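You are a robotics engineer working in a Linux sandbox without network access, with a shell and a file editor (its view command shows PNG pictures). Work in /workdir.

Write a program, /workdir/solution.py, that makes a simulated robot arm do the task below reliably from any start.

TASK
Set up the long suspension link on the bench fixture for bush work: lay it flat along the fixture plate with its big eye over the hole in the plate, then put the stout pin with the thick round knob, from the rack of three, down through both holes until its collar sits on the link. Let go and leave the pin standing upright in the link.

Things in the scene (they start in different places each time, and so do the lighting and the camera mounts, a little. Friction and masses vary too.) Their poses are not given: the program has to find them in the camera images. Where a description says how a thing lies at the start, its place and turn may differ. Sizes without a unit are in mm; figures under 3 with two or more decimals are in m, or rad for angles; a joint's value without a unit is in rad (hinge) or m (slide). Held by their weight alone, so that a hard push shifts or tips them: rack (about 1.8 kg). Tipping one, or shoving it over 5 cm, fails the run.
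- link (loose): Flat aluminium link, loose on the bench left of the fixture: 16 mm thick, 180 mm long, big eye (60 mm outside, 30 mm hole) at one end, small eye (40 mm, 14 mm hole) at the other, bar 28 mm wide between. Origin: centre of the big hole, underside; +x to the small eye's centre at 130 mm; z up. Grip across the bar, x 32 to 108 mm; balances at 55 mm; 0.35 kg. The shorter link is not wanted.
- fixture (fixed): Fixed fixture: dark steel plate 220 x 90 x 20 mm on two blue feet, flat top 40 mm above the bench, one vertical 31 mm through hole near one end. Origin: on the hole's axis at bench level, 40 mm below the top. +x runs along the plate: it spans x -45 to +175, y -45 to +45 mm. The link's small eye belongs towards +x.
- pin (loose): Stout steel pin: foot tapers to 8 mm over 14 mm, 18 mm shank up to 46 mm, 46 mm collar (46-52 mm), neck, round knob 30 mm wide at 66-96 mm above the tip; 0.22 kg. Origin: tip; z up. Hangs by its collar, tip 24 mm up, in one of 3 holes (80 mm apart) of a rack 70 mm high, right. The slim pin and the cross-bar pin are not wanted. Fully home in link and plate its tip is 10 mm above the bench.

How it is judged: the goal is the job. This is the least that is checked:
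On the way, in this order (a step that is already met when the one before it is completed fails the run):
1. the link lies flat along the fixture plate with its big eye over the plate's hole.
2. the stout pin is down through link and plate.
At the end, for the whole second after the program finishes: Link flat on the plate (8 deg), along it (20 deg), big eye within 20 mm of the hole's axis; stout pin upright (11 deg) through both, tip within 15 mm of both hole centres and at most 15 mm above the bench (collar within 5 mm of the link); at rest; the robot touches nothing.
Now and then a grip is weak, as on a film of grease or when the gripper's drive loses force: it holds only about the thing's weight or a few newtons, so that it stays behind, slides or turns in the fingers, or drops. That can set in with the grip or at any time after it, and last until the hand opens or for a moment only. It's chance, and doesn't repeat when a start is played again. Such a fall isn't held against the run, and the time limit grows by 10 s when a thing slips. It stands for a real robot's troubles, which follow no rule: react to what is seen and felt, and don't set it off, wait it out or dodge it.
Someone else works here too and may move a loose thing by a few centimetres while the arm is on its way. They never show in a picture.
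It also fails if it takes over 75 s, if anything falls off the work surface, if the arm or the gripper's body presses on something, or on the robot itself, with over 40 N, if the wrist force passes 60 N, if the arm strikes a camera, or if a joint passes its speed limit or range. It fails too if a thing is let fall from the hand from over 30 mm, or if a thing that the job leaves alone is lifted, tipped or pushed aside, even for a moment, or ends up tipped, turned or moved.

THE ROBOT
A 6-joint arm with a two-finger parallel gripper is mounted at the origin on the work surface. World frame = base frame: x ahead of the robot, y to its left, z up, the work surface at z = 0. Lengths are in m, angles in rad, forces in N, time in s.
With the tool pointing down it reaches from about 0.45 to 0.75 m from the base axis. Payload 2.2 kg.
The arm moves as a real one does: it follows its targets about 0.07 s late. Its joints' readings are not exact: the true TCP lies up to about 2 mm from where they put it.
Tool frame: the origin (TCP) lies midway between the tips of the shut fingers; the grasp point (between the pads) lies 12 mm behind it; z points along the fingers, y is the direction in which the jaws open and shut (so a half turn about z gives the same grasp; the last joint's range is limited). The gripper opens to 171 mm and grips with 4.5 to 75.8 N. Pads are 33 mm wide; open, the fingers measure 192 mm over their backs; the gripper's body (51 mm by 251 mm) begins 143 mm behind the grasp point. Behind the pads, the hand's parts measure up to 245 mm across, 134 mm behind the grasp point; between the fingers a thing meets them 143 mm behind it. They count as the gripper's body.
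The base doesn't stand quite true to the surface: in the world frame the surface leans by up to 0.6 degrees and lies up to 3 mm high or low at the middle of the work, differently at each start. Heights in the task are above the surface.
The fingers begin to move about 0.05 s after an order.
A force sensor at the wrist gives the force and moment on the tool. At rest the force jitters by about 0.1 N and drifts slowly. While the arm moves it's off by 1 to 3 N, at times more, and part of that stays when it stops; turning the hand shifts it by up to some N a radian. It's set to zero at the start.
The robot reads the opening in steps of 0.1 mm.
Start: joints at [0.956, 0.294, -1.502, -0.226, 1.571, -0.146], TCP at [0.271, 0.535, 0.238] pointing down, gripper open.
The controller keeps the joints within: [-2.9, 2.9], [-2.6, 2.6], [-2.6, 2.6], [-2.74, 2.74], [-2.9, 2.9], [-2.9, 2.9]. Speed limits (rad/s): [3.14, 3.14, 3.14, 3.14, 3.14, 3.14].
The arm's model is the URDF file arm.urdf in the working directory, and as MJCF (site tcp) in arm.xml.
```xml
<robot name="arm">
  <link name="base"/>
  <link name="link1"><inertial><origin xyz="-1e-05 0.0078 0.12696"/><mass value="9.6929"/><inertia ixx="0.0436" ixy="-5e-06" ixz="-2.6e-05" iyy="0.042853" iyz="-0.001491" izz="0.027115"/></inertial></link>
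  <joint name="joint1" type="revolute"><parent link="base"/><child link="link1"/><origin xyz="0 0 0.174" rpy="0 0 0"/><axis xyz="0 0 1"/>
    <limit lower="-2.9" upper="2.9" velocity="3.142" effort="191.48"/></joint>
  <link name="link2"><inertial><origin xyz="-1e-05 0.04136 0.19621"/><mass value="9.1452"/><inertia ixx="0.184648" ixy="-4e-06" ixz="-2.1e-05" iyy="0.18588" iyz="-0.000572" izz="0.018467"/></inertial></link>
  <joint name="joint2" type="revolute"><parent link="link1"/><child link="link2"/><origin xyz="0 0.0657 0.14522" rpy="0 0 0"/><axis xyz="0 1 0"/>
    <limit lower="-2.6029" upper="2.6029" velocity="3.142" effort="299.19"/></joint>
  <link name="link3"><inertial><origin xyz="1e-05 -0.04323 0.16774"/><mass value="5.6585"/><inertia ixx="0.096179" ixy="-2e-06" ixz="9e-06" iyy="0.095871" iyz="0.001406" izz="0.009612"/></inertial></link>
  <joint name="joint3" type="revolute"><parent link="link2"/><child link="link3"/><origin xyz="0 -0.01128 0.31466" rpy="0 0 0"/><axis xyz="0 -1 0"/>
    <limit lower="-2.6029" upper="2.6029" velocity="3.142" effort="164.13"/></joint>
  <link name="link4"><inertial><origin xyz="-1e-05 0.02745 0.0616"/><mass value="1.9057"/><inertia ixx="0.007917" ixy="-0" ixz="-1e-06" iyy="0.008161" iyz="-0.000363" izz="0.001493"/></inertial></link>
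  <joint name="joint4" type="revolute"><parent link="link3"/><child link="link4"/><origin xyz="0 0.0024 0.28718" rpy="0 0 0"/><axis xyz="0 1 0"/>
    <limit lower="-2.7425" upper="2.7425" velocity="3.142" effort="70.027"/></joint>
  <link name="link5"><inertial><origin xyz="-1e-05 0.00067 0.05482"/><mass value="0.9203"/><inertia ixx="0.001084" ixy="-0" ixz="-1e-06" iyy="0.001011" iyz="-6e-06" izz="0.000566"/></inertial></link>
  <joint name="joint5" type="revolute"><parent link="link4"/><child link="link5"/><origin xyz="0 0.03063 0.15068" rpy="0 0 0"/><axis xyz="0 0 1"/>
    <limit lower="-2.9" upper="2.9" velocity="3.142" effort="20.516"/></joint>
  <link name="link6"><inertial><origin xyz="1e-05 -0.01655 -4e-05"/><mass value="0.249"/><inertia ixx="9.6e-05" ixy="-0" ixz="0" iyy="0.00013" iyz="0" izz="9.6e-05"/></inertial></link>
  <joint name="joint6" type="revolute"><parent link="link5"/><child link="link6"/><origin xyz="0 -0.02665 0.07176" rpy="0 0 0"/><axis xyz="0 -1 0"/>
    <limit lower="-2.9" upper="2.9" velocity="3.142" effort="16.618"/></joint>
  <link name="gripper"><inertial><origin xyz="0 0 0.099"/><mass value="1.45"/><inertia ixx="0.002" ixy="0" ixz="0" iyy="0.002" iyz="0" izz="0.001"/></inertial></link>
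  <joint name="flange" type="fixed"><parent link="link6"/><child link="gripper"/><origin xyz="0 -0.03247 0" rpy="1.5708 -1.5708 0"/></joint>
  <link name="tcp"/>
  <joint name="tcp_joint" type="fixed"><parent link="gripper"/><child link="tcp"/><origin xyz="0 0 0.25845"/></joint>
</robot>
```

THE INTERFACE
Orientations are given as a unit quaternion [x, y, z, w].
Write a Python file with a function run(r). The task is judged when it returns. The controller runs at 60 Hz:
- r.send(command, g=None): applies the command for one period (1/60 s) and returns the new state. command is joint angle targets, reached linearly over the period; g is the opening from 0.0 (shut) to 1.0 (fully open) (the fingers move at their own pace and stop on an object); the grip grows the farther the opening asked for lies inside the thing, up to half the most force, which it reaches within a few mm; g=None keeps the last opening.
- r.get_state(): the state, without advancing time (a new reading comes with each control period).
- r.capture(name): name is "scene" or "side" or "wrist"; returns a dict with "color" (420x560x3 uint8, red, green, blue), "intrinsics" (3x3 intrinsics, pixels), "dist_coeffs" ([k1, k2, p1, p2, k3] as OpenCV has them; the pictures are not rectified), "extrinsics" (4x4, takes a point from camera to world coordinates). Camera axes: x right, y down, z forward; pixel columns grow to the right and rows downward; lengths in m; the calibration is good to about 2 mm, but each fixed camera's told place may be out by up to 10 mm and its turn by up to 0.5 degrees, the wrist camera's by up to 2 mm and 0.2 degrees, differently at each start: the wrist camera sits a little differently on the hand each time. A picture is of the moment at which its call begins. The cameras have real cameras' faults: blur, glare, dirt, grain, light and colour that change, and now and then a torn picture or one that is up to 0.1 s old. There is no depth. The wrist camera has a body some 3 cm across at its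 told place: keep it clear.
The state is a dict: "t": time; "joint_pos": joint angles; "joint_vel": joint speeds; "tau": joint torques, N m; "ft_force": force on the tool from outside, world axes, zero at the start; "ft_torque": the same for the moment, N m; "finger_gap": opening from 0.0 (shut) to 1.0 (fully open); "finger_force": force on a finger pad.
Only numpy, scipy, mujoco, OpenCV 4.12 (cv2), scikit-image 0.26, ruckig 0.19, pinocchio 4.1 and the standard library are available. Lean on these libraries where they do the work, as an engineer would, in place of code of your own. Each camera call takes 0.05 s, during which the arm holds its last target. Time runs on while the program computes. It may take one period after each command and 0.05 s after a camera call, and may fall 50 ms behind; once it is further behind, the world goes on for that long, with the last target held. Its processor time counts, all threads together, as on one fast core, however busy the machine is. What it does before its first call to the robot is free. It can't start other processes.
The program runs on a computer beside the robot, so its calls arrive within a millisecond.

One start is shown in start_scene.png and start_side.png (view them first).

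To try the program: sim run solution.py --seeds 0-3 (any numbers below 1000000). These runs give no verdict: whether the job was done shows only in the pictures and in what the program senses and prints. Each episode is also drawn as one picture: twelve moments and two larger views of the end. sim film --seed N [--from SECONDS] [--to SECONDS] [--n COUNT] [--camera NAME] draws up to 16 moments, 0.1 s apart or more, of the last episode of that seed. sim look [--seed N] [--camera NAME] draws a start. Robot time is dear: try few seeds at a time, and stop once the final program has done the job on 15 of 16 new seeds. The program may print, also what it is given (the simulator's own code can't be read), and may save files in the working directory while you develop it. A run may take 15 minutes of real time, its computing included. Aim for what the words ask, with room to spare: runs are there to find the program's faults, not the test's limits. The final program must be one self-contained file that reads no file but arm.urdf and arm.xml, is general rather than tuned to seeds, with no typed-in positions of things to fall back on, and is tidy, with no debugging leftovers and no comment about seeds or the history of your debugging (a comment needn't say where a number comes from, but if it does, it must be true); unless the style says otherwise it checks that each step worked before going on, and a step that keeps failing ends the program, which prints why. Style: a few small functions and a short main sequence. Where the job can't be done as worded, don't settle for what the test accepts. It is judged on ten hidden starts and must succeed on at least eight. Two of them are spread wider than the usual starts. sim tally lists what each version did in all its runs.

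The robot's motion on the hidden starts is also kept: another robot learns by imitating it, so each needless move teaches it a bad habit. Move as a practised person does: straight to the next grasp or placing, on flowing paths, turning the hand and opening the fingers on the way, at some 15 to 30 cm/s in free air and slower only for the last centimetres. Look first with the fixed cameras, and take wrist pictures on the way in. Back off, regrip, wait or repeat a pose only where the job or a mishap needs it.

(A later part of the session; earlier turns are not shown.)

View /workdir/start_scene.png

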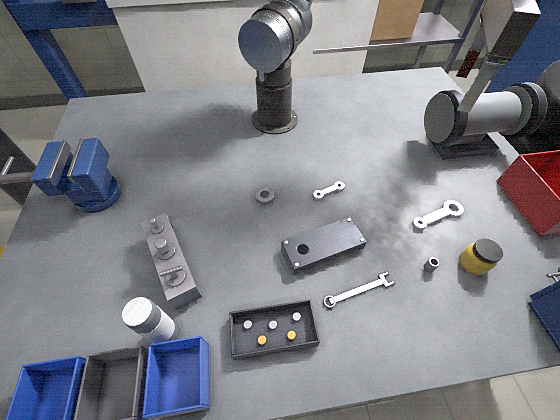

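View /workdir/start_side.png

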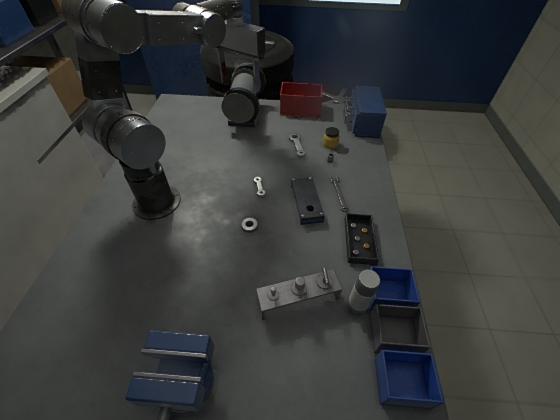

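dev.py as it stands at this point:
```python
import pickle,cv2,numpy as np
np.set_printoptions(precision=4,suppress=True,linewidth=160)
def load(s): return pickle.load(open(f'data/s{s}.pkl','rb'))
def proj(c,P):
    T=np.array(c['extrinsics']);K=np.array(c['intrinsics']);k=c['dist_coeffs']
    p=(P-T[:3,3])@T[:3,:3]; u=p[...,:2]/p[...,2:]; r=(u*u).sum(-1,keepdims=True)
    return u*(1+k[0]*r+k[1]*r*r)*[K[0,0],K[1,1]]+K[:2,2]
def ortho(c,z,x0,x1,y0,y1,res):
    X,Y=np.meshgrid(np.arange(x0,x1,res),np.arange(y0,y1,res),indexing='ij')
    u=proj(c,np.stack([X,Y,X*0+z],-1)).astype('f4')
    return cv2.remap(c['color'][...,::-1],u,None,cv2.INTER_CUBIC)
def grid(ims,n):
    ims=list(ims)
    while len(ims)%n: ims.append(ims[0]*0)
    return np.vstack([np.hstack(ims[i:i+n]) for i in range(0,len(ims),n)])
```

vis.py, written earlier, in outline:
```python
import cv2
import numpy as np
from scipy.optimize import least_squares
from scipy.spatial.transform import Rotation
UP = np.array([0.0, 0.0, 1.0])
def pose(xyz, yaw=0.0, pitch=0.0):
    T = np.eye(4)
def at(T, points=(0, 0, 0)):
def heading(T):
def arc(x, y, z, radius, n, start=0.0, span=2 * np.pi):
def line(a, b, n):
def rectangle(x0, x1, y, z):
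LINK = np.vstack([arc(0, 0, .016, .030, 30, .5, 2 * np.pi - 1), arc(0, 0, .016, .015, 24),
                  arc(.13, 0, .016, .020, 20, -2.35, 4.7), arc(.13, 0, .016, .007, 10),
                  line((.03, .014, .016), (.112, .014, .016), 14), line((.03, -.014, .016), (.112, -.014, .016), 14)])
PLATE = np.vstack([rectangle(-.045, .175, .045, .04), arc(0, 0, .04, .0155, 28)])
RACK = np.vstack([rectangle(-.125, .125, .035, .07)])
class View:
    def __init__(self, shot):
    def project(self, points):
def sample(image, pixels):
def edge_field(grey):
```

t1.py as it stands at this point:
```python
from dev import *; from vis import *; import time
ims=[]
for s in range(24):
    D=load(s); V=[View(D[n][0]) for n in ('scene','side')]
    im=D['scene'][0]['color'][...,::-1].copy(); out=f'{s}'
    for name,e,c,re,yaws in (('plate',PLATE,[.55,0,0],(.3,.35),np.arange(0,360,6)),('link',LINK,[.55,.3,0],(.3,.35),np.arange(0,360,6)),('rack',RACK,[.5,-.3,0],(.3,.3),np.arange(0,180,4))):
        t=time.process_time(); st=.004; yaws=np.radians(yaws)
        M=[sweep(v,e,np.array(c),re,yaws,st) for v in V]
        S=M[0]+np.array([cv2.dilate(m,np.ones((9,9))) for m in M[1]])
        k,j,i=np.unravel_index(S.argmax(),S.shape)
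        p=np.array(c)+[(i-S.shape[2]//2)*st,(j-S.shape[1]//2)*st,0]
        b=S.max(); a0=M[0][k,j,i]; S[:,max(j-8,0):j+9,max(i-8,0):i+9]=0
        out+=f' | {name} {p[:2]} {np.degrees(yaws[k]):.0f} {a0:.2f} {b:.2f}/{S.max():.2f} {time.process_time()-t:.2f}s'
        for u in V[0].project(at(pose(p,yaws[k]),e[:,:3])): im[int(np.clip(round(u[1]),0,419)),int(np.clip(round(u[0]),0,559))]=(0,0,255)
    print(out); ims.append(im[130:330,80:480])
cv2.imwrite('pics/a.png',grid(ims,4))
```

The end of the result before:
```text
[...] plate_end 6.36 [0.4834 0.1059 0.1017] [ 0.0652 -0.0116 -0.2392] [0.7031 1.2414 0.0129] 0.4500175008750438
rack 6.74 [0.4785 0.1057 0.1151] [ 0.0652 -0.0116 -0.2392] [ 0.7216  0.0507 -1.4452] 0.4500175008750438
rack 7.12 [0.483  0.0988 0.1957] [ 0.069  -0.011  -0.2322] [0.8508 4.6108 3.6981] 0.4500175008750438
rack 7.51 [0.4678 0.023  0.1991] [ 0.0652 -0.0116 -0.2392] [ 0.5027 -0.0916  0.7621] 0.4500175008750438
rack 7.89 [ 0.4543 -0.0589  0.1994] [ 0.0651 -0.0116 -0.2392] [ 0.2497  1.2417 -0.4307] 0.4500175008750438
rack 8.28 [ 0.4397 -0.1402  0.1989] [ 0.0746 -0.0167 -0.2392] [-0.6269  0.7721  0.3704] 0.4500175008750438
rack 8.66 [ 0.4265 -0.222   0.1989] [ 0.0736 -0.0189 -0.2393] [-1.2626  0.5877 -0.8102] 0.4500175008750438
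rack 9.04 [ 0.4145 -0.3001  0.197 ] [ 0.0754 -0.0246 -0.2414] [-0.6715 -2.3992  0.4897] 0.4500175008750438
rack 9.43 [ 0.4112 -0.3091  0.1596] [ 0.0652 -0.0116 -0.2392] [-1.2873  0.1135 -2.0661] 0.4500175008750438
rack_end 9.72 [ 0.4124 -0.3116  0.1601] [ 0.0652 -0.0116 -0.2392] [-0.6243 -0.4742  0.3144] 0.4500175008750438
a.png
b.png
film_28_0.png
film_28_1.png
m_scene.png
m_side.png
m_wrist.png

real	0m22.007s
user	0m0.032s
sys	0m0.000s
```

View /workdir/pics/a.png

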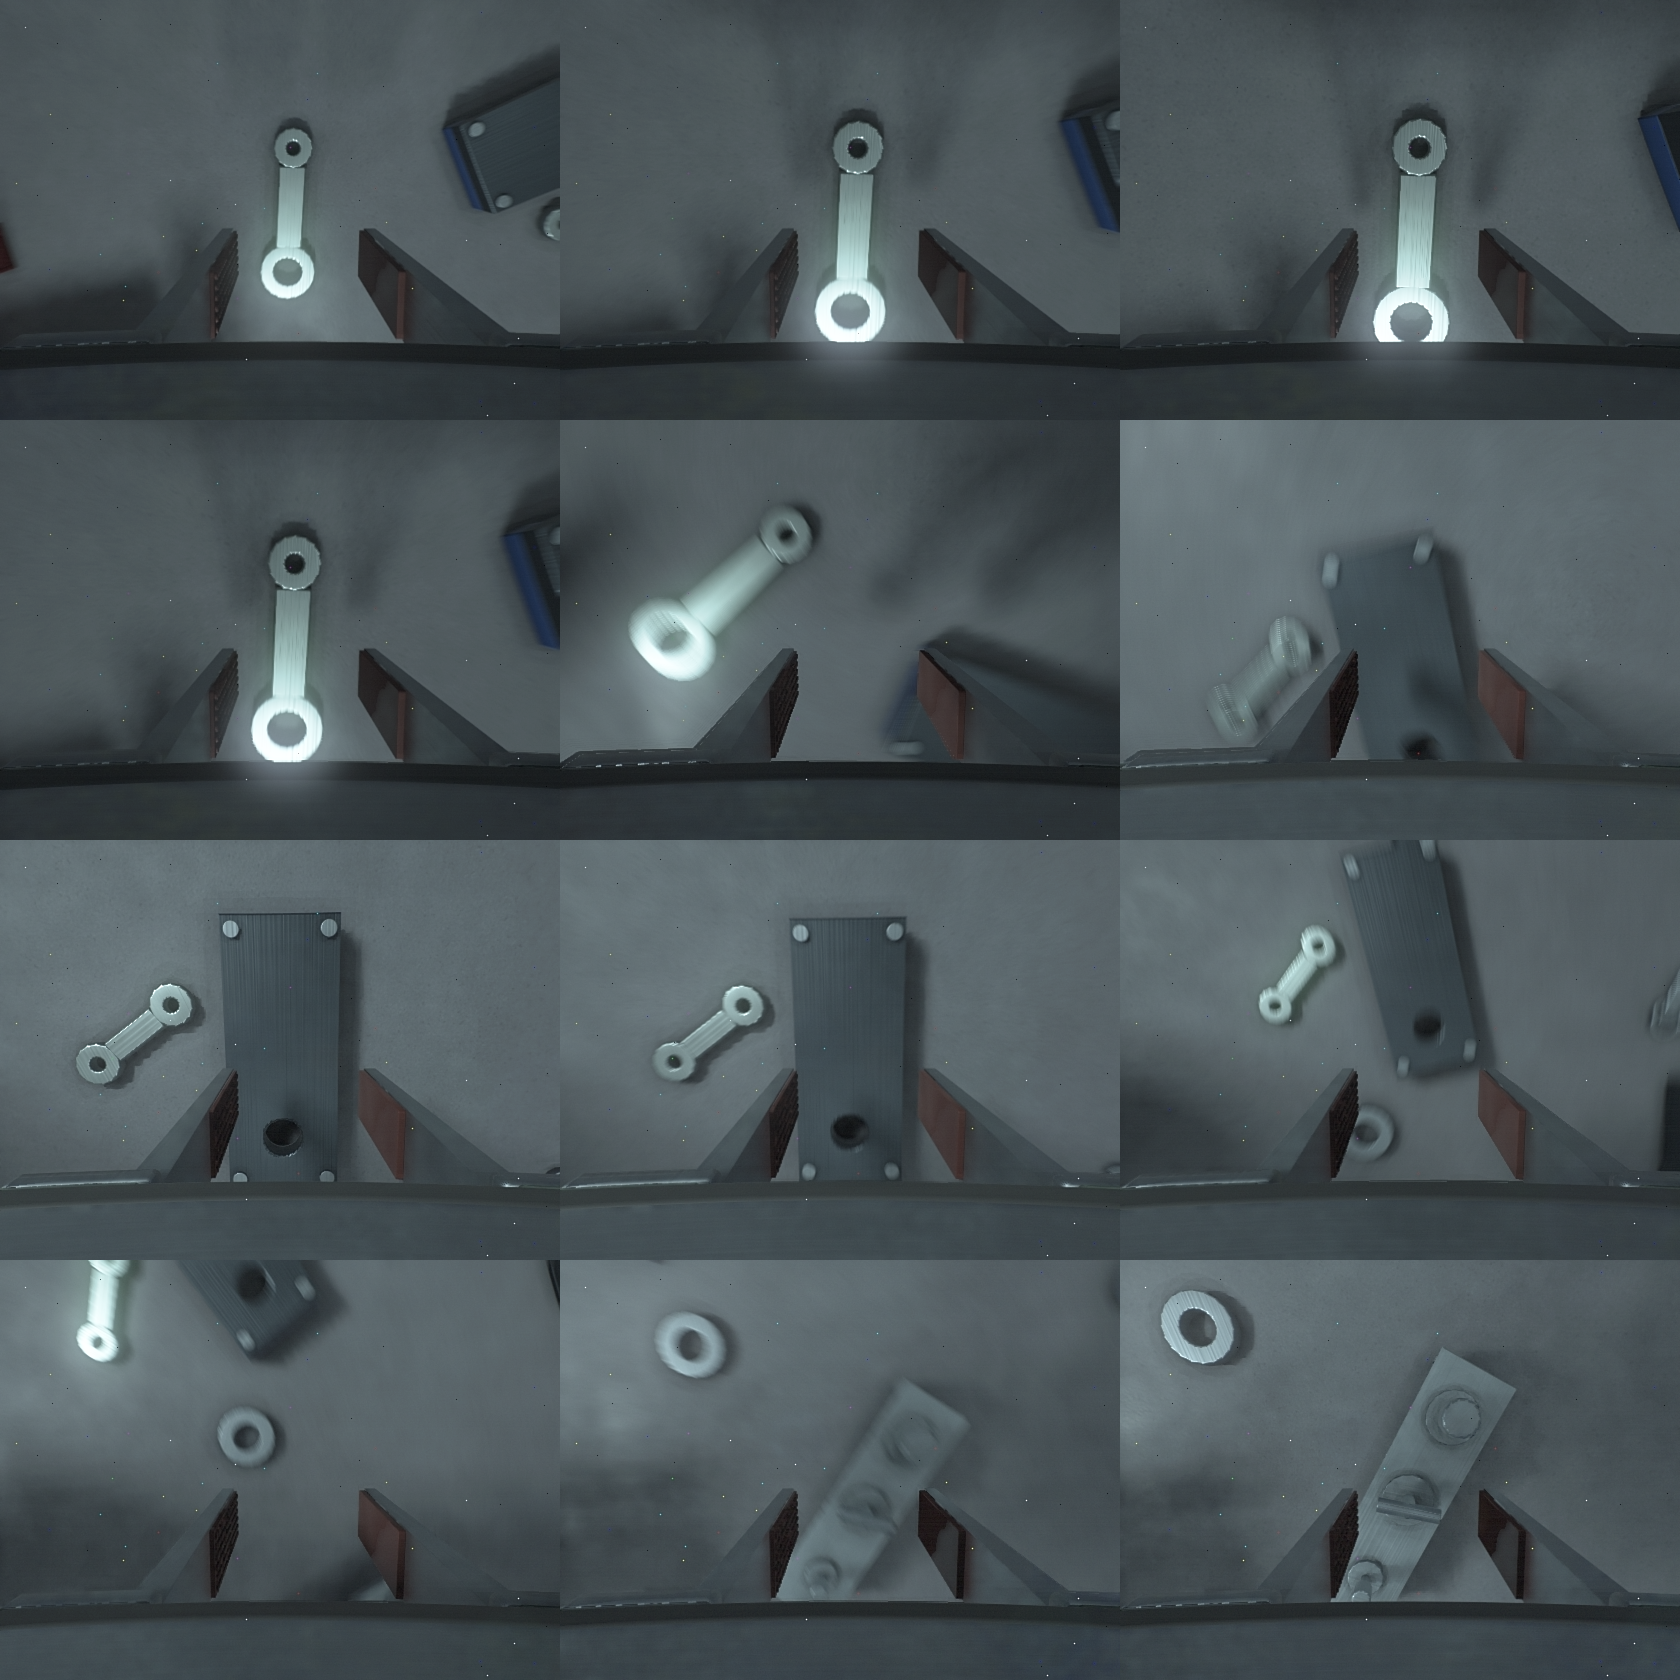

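```bash
cd /workdir; python3 - <<'E'
from dev import *; from vis import *
ims=[]
for k in (15463,96334):
    P,shots,log=pickle.load(open(f'data/fly_{k}.pkl','rb'))
    c=shots[-1][3]; R=P['rack']
    X,Y=np.meshgrid(np.arange(-.15,.15,.00025),np.arange(.05,-.05,-.00025))
    u=proj(c,at(R,np.dstack([X,Y,X*0+.07]))).astype('f4')
    im=cv2.remap(c['color'][...,::-1],u,None,cv2.INTER_CUBIC); lo,hi=np.percentile(im,[8,99.8]); ims.append(np.clip((im-lo)/(hi-lo)*255,0,255).astype('u1'))
    v=View(c); gx,gy=cv2.Scharr(v.grey,-1,1,0),cv2.Scharr(v.grey,-1,0,1); print(np.percentile(gx*gx+gy*gy,[25,50,75,90]))
cv2.imwrite('pics/a.png',grid(ims,1))
for s in range(12):
  o=[]
  for n in ('scene','side','wrist'):
    v=View(load(s)[n][0]); gx,gy=cv2.Scharr(v.grey,-1,1,0),cv2.Scharr(v.grey,-1,0,1); o.append(np.median(gx*gx+gy*gy))
  print(np.array(o))
E
```

View /workdir/pics/a.png

View /workdir/pics/film_28_0.png

```text
[ 0.4851  1.3133  3.5877 18.4749]
[ 0.2489  1.2821  7.3539 57.3086]
[12.2676  1.4469  0.3299]
[1.7477 1.2399 1.3825]
[1.9406 1.3607 1.0831]
[2.0092 1.5157 1.2767]
[2.2513 6.4464 1.5458]
[18.4218  2.7973  1.0383]
[6.2305 2.2591 4.3571]
[0.9363 1.6691 1.0419]
[2.0354 1.289  0.9245]
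[3.0531 1.0572 1.4535]
[2.4695 0.8916 1.6541]
[1.4226 3.5063 1.7022]
```

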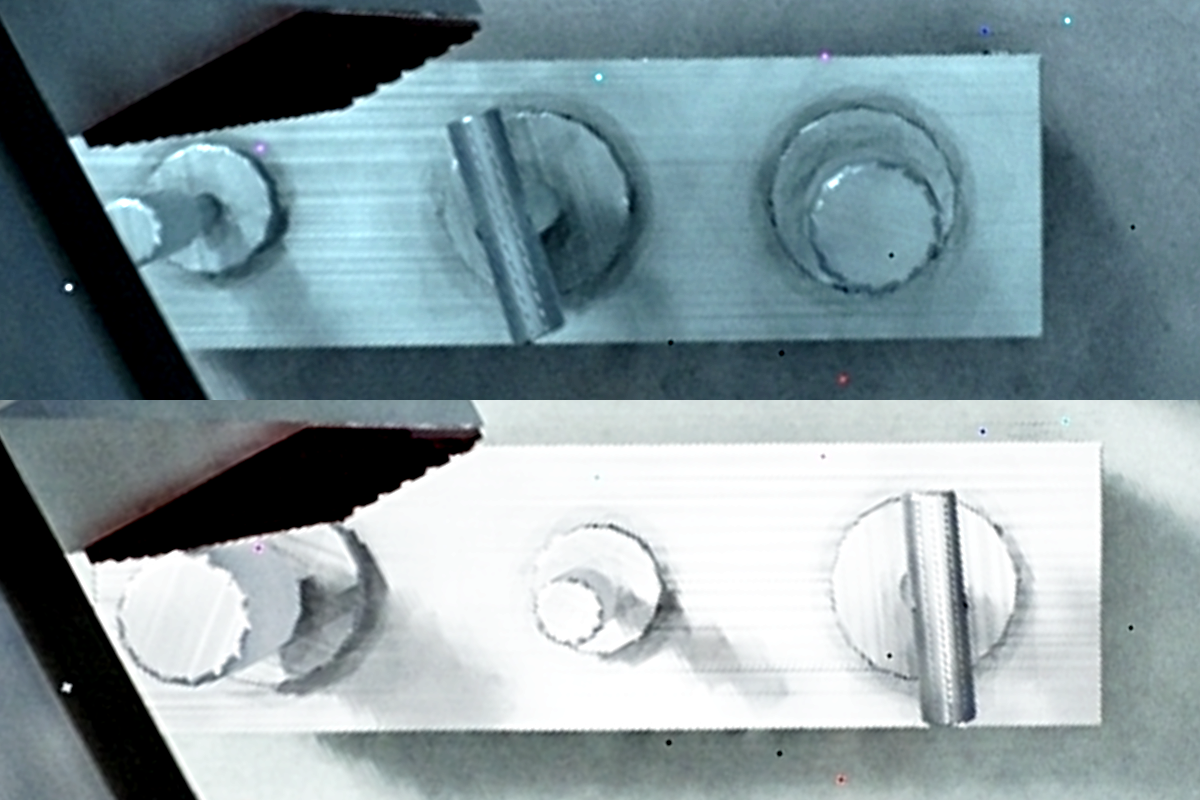

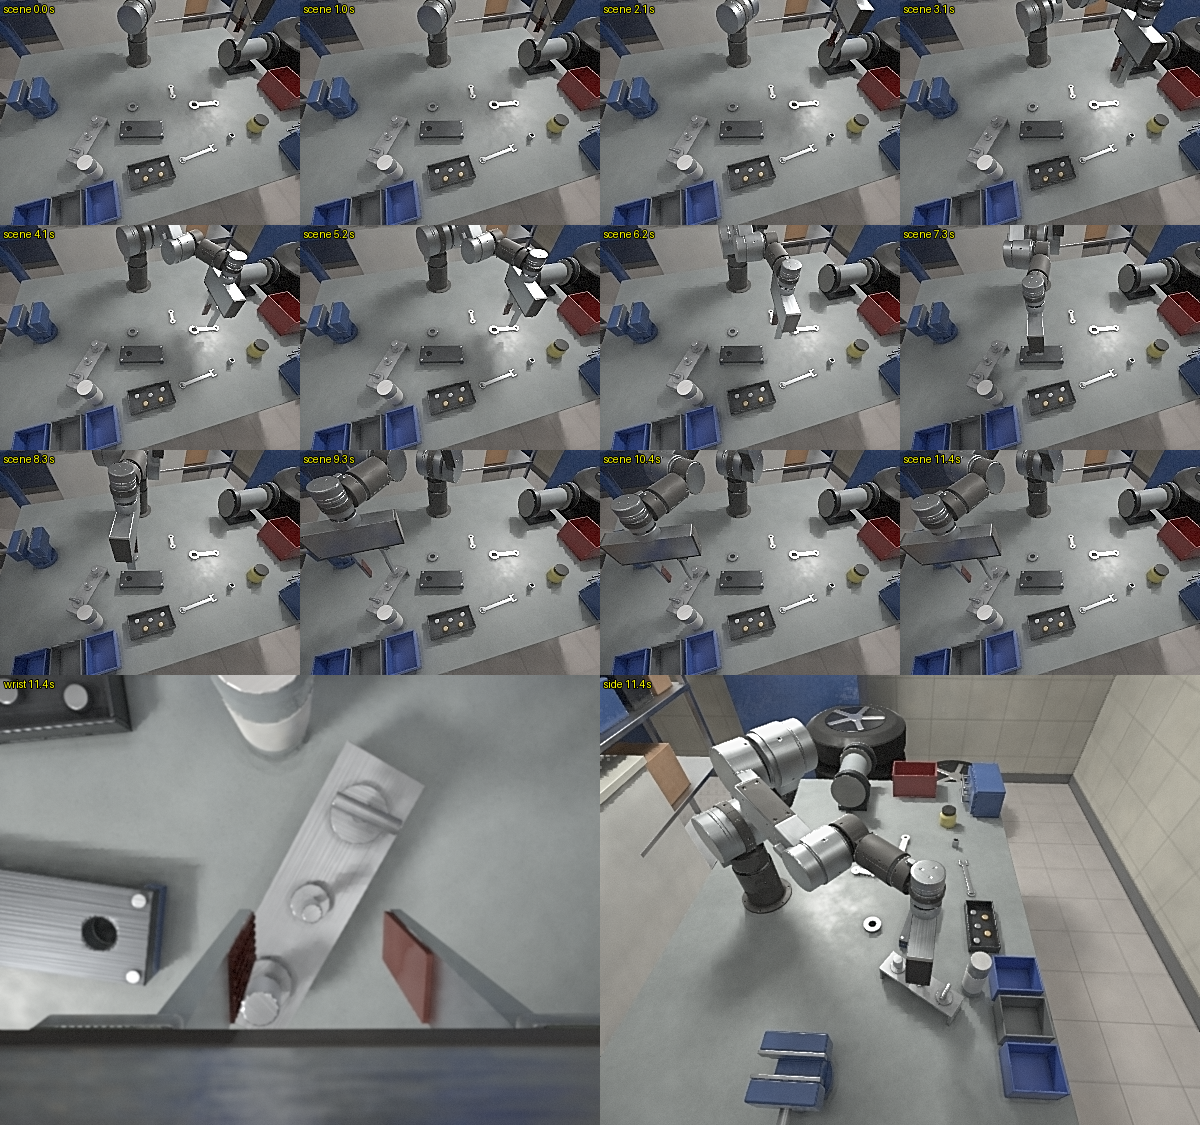

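```bash
cd /workdir; cat > vis.py <<'E'
"""Lay the long link on the bench fixture and put the stout pin through both.

Things are found by matching their outlines to image edges: first in the fixed
cameras, then more closely in wrist pictures taken on the way in.
Poses of things are 4x4 matrices; a hand pose is [x, y, z, yaw, tilt] of the TCP.
"""
from types import SimpleNamespace

import cv2
import mujoco
import numpy as np
from scipy.interpolate import BPoly
from scipy.optimize import least_squares
from scipy.spatial.transform import Rotation

cv2.setNumThreads(1)

DT = 1 / 60
UP = np.array([0.0, 0.0, 1.0])
FULL_TURN = np.radians(np.arange(0, 360, 6))
JAW_SPAN = 0.171
PLATE_TOP = 0.040
LINK_TOP, LINK_BAR, LINK_BALANCE = 0.016, 0.028, 0.055
PIN_TOP, PIN_KNOB, PIN_HOME = 0.096, 0.030, 0.010
RACK_HOLES = [(x, 0.0, 0.024) for x in (-0.08, 0.0, 0.08)]

# How far a fit may move a thing: x, y, z, then turns about the world's x, y, z.
FLAT = (0.01, 0.01, 1e-5, 1e-5, 1e-5, 0.1)
LEVEL = (0.01, 0.01, 0.004, 1e-5, 1e-5, 0.1)
FREE = (0.01, 0.01, 0.02, 0.1, 0.1, 0.1)


class Mishap(Exception):
    """A step did not work."""


# ---------------------------------------------------------------- geometry

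def pose(xyz, yaw=0.0, tilt=0.0):
    T = np.eye(4)
    T[:3, :3] = Rotation.from_euler("ZY", [yaw, tilt]).as_matrix()
    T[:3, 3] = xyz
    return T


def at(T, points=(0, 0, 0)):
    return np.asarray(points, float) @ T[:3, :3].T + T[:3, 3]


def heading(T):
    return np.arctan2(T[1, 0], T[0, 0])


def wrap(angle, period=2 * np.pi):
    return (angle + period / 2) % period - period / 2


def arc(x, y, z, radius, n, start=0.0, span=2 * np.pi):
    """Outline points on a level arc: rows of position and tangent."""
    a = start + span * (np.arange(n) + 0.5) / n
    return np.c_[x + radius * np.cos(a), y + radius * np.sin(a), z + 0 * a, -np.sin(a), np.cos(a), 0 * a]


def line(a, b, n):
    d = np.subtract(b, a)
    return np.c_[a + np.outer((np.arange(n) + 0.5) / n, d), np.tile(d / np.linalg.norm(d), (n, 1))]


def rectangle(x0, x1, half_width, z):
    return np.vstack([line((x0, y, z), (x1, y, z), 24) for y in (-half_width, half_width)]
                     + [line((x, -half_width, z), (x, half_width, z), 14) for x in (x0, x1)])


LINK = np.vstack([arc(0, 0, LINK_TOP, 0.030, 30, 0.5, 5.28), arc(0, 0, LINK_TOP, 0.015, 24),
                  arc(0.13, 0, LINK_TOP, 0.020, 22, -2.35, 4.7), arc(0.13, 0, LINK_TOP, 0.007, 12)]
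                 + [line((0.03, y, LINK_TOP), (0.11, y, LINK_TOP), 14) for y in (-0.014, 0.014)])
PLATE_RIM = np.vstack([rectangle(-0.045, 0.175, 0.045, PLATE_TOP)]
                      + [arc(x, y, 0.043, 0.006, 8) for x in (-0.034, 0.164) for y in (-0.035, 0.035)])
PLATE = np.vstack([PLATE_RIM, arc(0, 0, PLATE_TOP, 0.0155, 36)])
RACK = rectangle(-0.125, 0.125, 0.035, 0.070)


def pin_outline(view, T):
    """The rims and flanks of the stout pin that a camera sees when the pin is at T."""
    eye = at(np.linalg.inv(T), at(view.camera))
    facing = np.arctan2(eye[1], eye[0])
    side = np.array([-np.sin(facing), np.cos(facing), 0])
    slant = np.hypot(*eye[:2]) / np.linalg.norm(eye - 0.07 * UP)
    flanks = [(0.015, 0.066, 0.015, PIN_TOP, int(2 + 16 * slant))]
    if T[2, 2] > 0.7:
        collar = arc(0, 0, 0.052, 0.023, 36)
        sight = (eye - collar[:, :3]) / (eye[2] - 0.052)
        miss = np.min([np.hypot(*(collar[:, :3] + h * sight).T[:2]) for h in (0.014, 0.029, 0.044)], axis=0)
        rims = [collar[miss > 0.016], arc(0, 0, PIN_TOP, 0.0145, 40)]
    else:
        rims = [arc(0, 0, z, radius, 10, facing - 1.4, 2.8)
                for z, radius in ((0.046, 0.023), (0.052, 0.023), (0.066, 0.015), (PIN_TOP, 0.015))]
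        flanks += [(0.009, 0.014, 0.009, 0.042, 14), (0.004, 0.0, 0.009, 0.014, 6)]
    return np.vstack(rims + [line(s * r0 * side + z0 * UP, s * r1 * side + z1 * UP, n)
                             for r0, z0, r1, z1, n in flanks for s in (-1, 1)])


# ---------------------------------------------------------------- seeing

def sample(image, pixels, border=cv2.BORDER_CONSTANT):
    return cv2.remap(image, pixels.astype(np.float32), None, cv2.INTER_LINEAR, borderMode=border)


def edge_field(grey):
    """Edge direction as a doubled-angle vector, so that light-on-dark equals dark-on-light,
    and the local contrast (never below the grain) by which to normalise it."""
    gx, gy = cv2.Scharr(grey, -1, 1, 0), cv2.Scharr(grey, -1, 0, 1)
    field = cv2.GaussianBlur(cv2.merge([gy * gy - gx * gx, -2 * gx * gy]), (0, 0), 0.7)
    power = cv2.GaussianBlur(gx * gx + gy * gy, (0, 0), 0.7)
    return field, (power + 5 * np.median(power[::4, ::4]) + 2)[..., None]


class View:
    """One picture, and the ways of matching an outline to it."""

    def __init__(self, shot):
        self.K, self.dist, self.camera = (np.array(shot[k]) for k in ("intrinsics", "dist_coeffs", "extrinsics"))
        grey = cv2.cvtColor(np.asarray(shot["color"]), cv2.COLOR_RGB2GRAY).astype(np.float32)
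        self.grey = cv2.GaussianBlur(np.sqrt(grey + 4), (0, 0), 0.6)
        self.field, contrast = edge_field(self.grey)
        self.unit_field = self.field / contrast
        self.clear = np.ones_like(grey)

    def project(self, points):
        p = (points - at(self.camera)) @ self.camera[:3, :3]
        x, y = p[..., 0] / p[..., 2], p[..., 1] / p[..., 2]
        r2 = x * x + y * y
        s = 1 + r2 * (self.dist[0] + r2 * (self.dist[1] + r2 * self.dist[4]))
        return np.stack([x * s * self.K[0, 0] + self.K[0, 2], y * s * self.K[1, 1] + self.K[1, 2]], -1)

    def hide(self, points):
        """Ignore the part of the picture that the hull of these world points covers."""
        cv2.fillConvexPoly(self.clear, cv2.convexHull(self.project(points).astype(np.int32)), 0)

    def trace(self, outline, T):
        """An outline's world points, with their normals and doubled-angle tangents in the picture."""
        points = at(T, outline[:, :3])
        d = self.project(at(T, outline[:, :3] + 1e-4 * outline[:, 3:])) - self.project(points)
        a = np.arctan2(d[:, 1], d[:, 0])
        return points, np.c_[-np.sin(a), np.cos(a)], np.c_[np.cos(2 * a), np.sin(2 * a)]

    def match(self, outline, T, reach=0.0, step=0.002):
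        """Best (score, pose) among level shifts of T. A score of 1 is an edge under every point."""
        n = round(reach / step)
        shifts = step * np.mgrid[-n:n + 1, -n:n + 1, 0:1].reshape(3, -1).T
        points, _, tangents = self.trace(outline, T)
        pixels = self.project(points + shifts[:, None])
        seen = sample(self.clear, pixels)
        scores = np.einsum("spk,pk,sp->s", sample(self.unit_field, pixels), tangents, seen)
        scores /= np.maximum(seen.sum(1), 0.6 * len(points))
        return scores.max(), pose(shifts[scores.argmax()]) @ T

    def sweep(self, outline, centre, reach, yaws, step):
        """Scores [yaw, y, x] of a flat outline whose middle lies within reach of centre."""
        local = outline[:, :3] - middle(outline)
        half = int(np.hypot(*local.T[:2]).max() / step) + 1
        n = 2 * (round(reach / step) + half)
        x, y = np.meshgrid(*[np.arange(-n, n + 1) * step / 2] * 2)
        pixels = self.project(centre + np.dstack([x, y, 0 * x + local[0, 2]]))
        field, contrast = edge_field(sample(self.grey, pixels, cv2.BORDER_REFLECT))
        field = cv2.GaussianBlur(field / contrast * sample(self.clear, pixels)[..., None], (3, 3), 0)[::2, ::2]
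        scores = []
        for yaw in yaws:
            col, row, _ = np.rint(at(pose(0, yaw), local) / step).astype(int).T + half
            a = 2 * (np.arctan2(outline[:, 4], outline[:, 3]) + yaw)
            stamp = np.zeros((2 * half + 1, 2 * half + 1, 2), np.float32)
            np.add.at(stamp, (row, col), np.c_[np.cos(a), np.sin(a)] / len(a))
            scores.append(cv2.matchTemplate(field, stamp, cv2.TM_CCORR))
        return np.array(scores)

    def fit(self, outline, T, freedom, spans=(4, 2)):
        """Pull an outline onto the edges within each span (pixels) in turn; returns (score, pose)."""
        for span in spans:
            points, normals, tangents = self.trace(outline, T)
            pixels, pivot = self.project(points), points.mean(0)
            offsets = np.arange(-span, span + 0.1, 0.25)
            probes = pixels[:, None] + offsets[:, None] * normals[:, None]
            strength = np.einsum("pok,pk->po", sample(self.field, probes), tangents)
            found = offsets[(strength * np.exp(-(offsets / span) ** 2)).argmax(1)]
            weight = np.einsum("pok,pk->po", sample(self.unit_field, probes), tangents).max(1).clip(0)
            weight *= sample(self.clear, probes).min(1) * (abs(found) < span)
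            motions = [*np.eye(3), *(np.cross(axis, points - pivot) for axis in np.eye(3))]
            J = np.array([((self.project(points + 1e-4 * m) - pixels) * normals).sum(1) for m in motions]).T
            A = np.vstack([J * 1e4 * freedom * weight[:, None], 0.5 * np.eye(6)])
            b = np.r_[found * weight, np.zeros(6)]
            x = freedom * least_squares(lambda v: A @ v - b, np.zeros(6), lambda v: A.copy(),
                                        loss="soft_l1", f_scale=0.5, ftol=1e-3).x
            turn = np.eye(4)
            turn[:3, :3] = Rotation.from_rotvec(x[3:]).as_matrix()
            T = pose(pivot + x[:3]) @ turn @ pose(-pivot) @ T
        return self.match(outline, T)


def middle(outline):
    return np.r_[(outline[:, :2].min(0) + outline[:, :2].max(0)) / 2, 0]


def best(results):
    return max(results, key=lambda result: result[0])


def peaks(scores, outline, centre, yaws, step, count):
    """The poses at the highest separate peaks of a sweep."""
    for _ in range(count):
        k, row, col = np.unravel_index(scores.argmax(), scores.shape)
        shift = step * (np.array([col, row]) - scores.shape[1] // 2)
        yield pose(centre + np.r_[shift, 0], yaws[k]) @ pose(-middle(outline))
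        scores[abs(wrap(yaws - yaws[k])) < 0.3, max(row - 3, 0):row + 4, max(col - 3, 0):col + 4] = -1


def spot(views, outline, centre, yaws):
    """Find a thing on the bench in both fixed views; returns the mean score and its pose in each."""
    step, disagreement = 0.005, np.ones((7, 7))
    scene, side = (view.sweep(outline, centre, 0.3, yaws, step) for view in views)
    joint = scene + [cv2.dilate(scores, disagreement) for scores in side]
    results = []
    for T in peaks(joint, outline, centre, yaws, step, 4):
        fits = [views[0].fit(outline, T, FLAT, (2, 1.5))]
        fits.append(views[1].fit(outline, views[1].match(outline, fits[0][1], 0.024, 0.003)[1], FLAT, (1.5,)))
        results.append((np.mean([score for score, _ in fits]), [T for _, T in fits]))
    return best(results)


def track(view, outline, T, reach=0.05, turn=0.42, freedom=LEVEL):
    """Find a flat thing near pose T in a wrist view; returns (score, pose)."""
    step, centre = 0.002, at(T, middle(outline))
    yaws = heading(T) + np.arange(-turn, turn + 0.01, 0.06)
    starts = [T, *peaks(view.sweep(outline, centre, reach, yaws, step), outline, centre, yaws, step, 2)]
    return best(view.fit(outline, start, freedom) for start in starts)


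def track_pin(view, T, reach=0.05):
    """Find the stout pin near pose T; returns (score, pose)."""
    _, T = view.match(pin_outline(view, T), T, reach)
    return view.fit(pin_outline(view, T), T, FLAT, (3, 2))
E
cat > t1.py <<'E'
from dev import *; from vis import *; import time
ims=[]
for s in range(24):
    D=load(s); t=time.process_time(); V=[View(D[n][0]) for n in ('scene','side')]
    out=f'{s}'
    for name,e,c,yaws in (('plate',PLATE,[.55,0,0],FULL_TURN),('link',LINK,[.55,.33,0],FULL_TURN),('rack',RACK,[.55,-.33,0],FULL_TURN/2)):
        sc,Ts=spot(V,e,np.array(c),yaws)
        out+=f' | {name} {sc:.2f} {(at(Ts[0])[:2]*1e3).round()} {np.degrees(heading(Ts[0]))%360:.0f} d{((at(Ts[1])-at(Ts[0]))[:2]*1e3).round()}'
    S=np.array([[track_pin(v,T@pose(h),.004)[0] for h in RACK_HOLES] for v,T in zip(V,Ts)])
    k=S.sum(0).argmax()
    print(out,S.round(2).tolist(),f'{time.process_time()-t:.2f}')
    T=track_pin(V[1],Ts[1]@pose(RACK_HOLES[k]),.004)[1]; c=V[1].project(at(Ts[1],(0,0,.08))).astype(int)
    im=D['side'][0]['color'][c[1]-35:c[1]+35,c[0]-50:c[0]+50,::-1]; im=cv2.resize(cv2.normalize(im,None,0,255,cv2.NORM_MINMAX),None,fx=4,fy=4,interpolation=cv2.INTER_CUBIC)
    for u in (V[1].project(at(T,pin_outline(V[1],T)[::2,:3]))-c+[50.5,35.5])*4: cv2.circle(im,tuple(u.astype(int)),1,(0,0,255),-1)
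    ims.append(im)
cv2.imwrite('pics/a.png',grid(ims,4))
E
OMP_NUM_THREADS=1 python3 t1.py
```

View /workdir/pics/a.png

```text
0 | plate 0.66 [ 565. -177.] 77 d[0. 0.] | link 0.79 [491. 228.] 82 d[ 3. -6.] | rack 0.64 [ 583. -371.] 146 d[1. 0.] [[0.17, 0.12, 0.35], [0.21, 0.25, 0.5]] 1.04
1 | plate 0.71 [494.  48.] 103 d[-9. -6.] | link 0.68 [386. 410.] 346 d[ -9. -10.] | rack 0.79 [ 410. -312.] 7 d[-11.  -6.] [[0.16, -0.04, 0.58], [0.14, 0.3, 0.56]] 0.99
2 | plate 0.71 [ 492. -174.] 79 d[14. -0.] | link 0.84 [531. 378.] 40 d[17.  5.] | rack 0.85 [ 499. -283.] 174 d[13. -0.] [[0.69, 0.07, 0.17], [0.45, 0.27, 0.07]] 1.02
3 | plate 0.68 [617. -45.] 92 d[ 3. -4.] | link 0.69 [491. 293.] 312 d[ 3. -9.] | rack 0.64 [ 451. -233.] 12 d[ 2. -3.] [[0.17, 0.54, 0.05], [0.15, 0.42, 0.24]] 0.92
4 | plate 0.68 [ 576. -114.] 78 d[ 6. -5.] | link 0.58 [492. 403.] 359 d[  7. -15.] | rack 0.68 [ 505. -325.] 20 d[ 9. -1.] [[0.07, 0.24, 0.59], [0.13, 0.17, 0.33]] 0.95
5 | plate 0.60 [665. -11.] 84 d[-3.  6.] | link 0.73 [429. 387.] 42 d[-3. 13.] | rack 0.68 [ 599. -291.] 168 d[-6.  5.] [[0.13, 0.24, 0.33], [0.16, 0.1, 0.29]] 0.94
6 | plate 0.65 [596.  -6.] 86 d[ 6. 11.] | link 0.58 [479. 475.] 305 d[8. 9.] | rack 0.73 [ 471. -359.] 1 d[ 0. 14.] [[0.14, 0.54, 0.17], [0.17, 0.42, 0.3]] 0.95
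7 | plate 0.66 [611.  -9.] 83 d[-0.  2.] | link 0.67 [407. 344.] 341 d[0. 1.] | rack 0.70 [ 600. -351.] 18 d[ 3. -1.] [[0.13, 0.61, 0.27], [0.21, 0.35, 0.25]] 0.98
8 | plate 0.74 [ 615. -135.] 98 d[-14.  -6.] | link 0.79 [537. 366.] 355 d[-15.  -8.] | rack 0.75 [ 495. -416.] 156 d[-12.  -6.] [[0.0, 0.46, 0.24], [0.18, 0.6, 0.09]] 0.99
9 | plate 0.72 [616. -69.] 98 d[-5. -0.] | link 0.77 [410. 449.] 328 d[-5. -4.] | rack 0.80 [ 369. -401.] 169 d[-0.  0.] [[0.57, 0.22, 0.03], [0.46, 0.11, 0.23]] 1.07
10 | plate 0.67 [ 606. -158.] 79 d[-3.  9.] | link 0.68 [549. 337.] 142 d[-4.  6.] | rack 0.69 [ 517. -283.] 163 d[-3.  6.] [[0.12, 0.24, 0.45], [0.29, 0.18, 0.52]] 0.99
11 | plate 0.68 [ 511. -132.] 77 d[ 3. 10.] | link 0.59 [424. 379.] 118 d[ 1. 15.] | rack 0.70 [ 456. -439.] 3 d[6. 6.] [[0.2, 0.21, 0.57], [0.16, 0.28, 0.5]] 1.03
12 | plate 0.67 [572. -49.] 80 d[-12.   5.] | link 0.63 [591. 364.] 165 d[-18. -12.] | rack 0.80 [ 565. -320.] 171 d[-7.  3.] [[0.14, 0.44, 0.37], [0.29, 0.61, 0.21]] 1.02
13 | plate 0.72 [622. -59.] 83 d[-3.  2.] | link 0.82 [479. 442.] 306 d[-5.  5.] | rack 0.85 [ 512. -324.] 25 d[-1. -1.] [[0.01, 0.31, 0.62], [0.16, 0.03, 0.51]] 1.05
14 | plate 0.63 [565. -95.] 101 d[ -0. -15.] | link 0.58 [523. 255.] 199 d[ -0. -19.] | rack 0.62 [ 555. -398.] 146 d[  0. -12.] [[0.06, 0.41, 0.13], [0.19, 0.51, 0.28]] 0.98
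15 | plate 0.67 [495. -57.] 77 d[-2. -5.] | link 0.62 [477. 338.] 61 d[ -0. -20.] | rack 0.78 [ 568. -225.] 39 d[-3. -4.] [[0.61, 0.32, 0.26], [0.64, 0.31, 0.24]] 1.02
16 | plate 0.65 [553. -41.] 85 d[ -3. -14.] | link 0.67 [570. 292.] 56 d[ -5. -10.] | rack 0.74 [ 429. -373.] 172 d[ -3. -15.] [[0.19, 0.56, 0.1], [0.37, 0.57, 0.17]] 0.98
17 | plate 0.70 [ 514. -172.] 86 d[-9. -3.] | link 0.81 [595. 237.] 108 d[-6. -2.] | rack 0.73 [ 534. -462.] 162 d[-11.  -4.] [[0.18, 0.7, 0.21], [0.2, 0.35, 0.08]] 0.97
18 | plate 0.69 [688.  50.] 78 d[-5. 12.] | link 0.67 [486. 308.] 1 d[-9. 14.] | rack 0.71 [ 571. -303.] 14 d[-6.  5.] [[0.61, 0.19, 0.12], [0.36, 0.29, 0.21]] 1.01
19 | plate 0.71 [ 583. -150.] 78 d[12. -5.] | link 0.78 [521. 317.] 288 d[11. -4.] | rack 0.61 [ 391. -276.] 15 d[ 9. -4.] [[0.33, 0.28, 0.18], [0.55, 0.37, 0.28]] 0.97
20 | plate 0.74 [ 576. -120.] 90 d[ 3. -3.] | link 0.65 [486. 215.] 144 d[ -3. -12.] | rack 0.80 [ 469. -413.] 163 d[ 9. -1.] [[0.66, 0.14, 0.29], [0.6, 0.16, 0.08]] 1.00
21 | plate 0.64 [ 485. -168.] 78 d[-1. -3.] | link 0.62 [615. 207.] 95 d[ -4. -12.] | rack 0.69 [ 426. -396.] 166 d[-1. -0.] [[0.13, 0.21, 0.47], [0.12, 0.11, 0.42]] 1.02
22 | plate 0.70 [ 565. -113.] 95 d[ 3. -0.] | link 0.61 [497. 506.] 280 d[-0. 10.] | rack 0.76 [ 465. -290.] 175 d[ 4. -2.] [[0.29, 0.15, 0.49], [0.07, 0.2, 0.53]] 1.06
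23 | plate 0.70 [507. -11.] 79 d[-6. -6.] | link 0.77 [636. 223.] 102 d[-9. -5.] | rack 0.76 [ 483. -385.] 165 d[-0. -4.] [[0.12, 0.61, 0.26], [0.27, 0.51, 0.21]] 1.02
```

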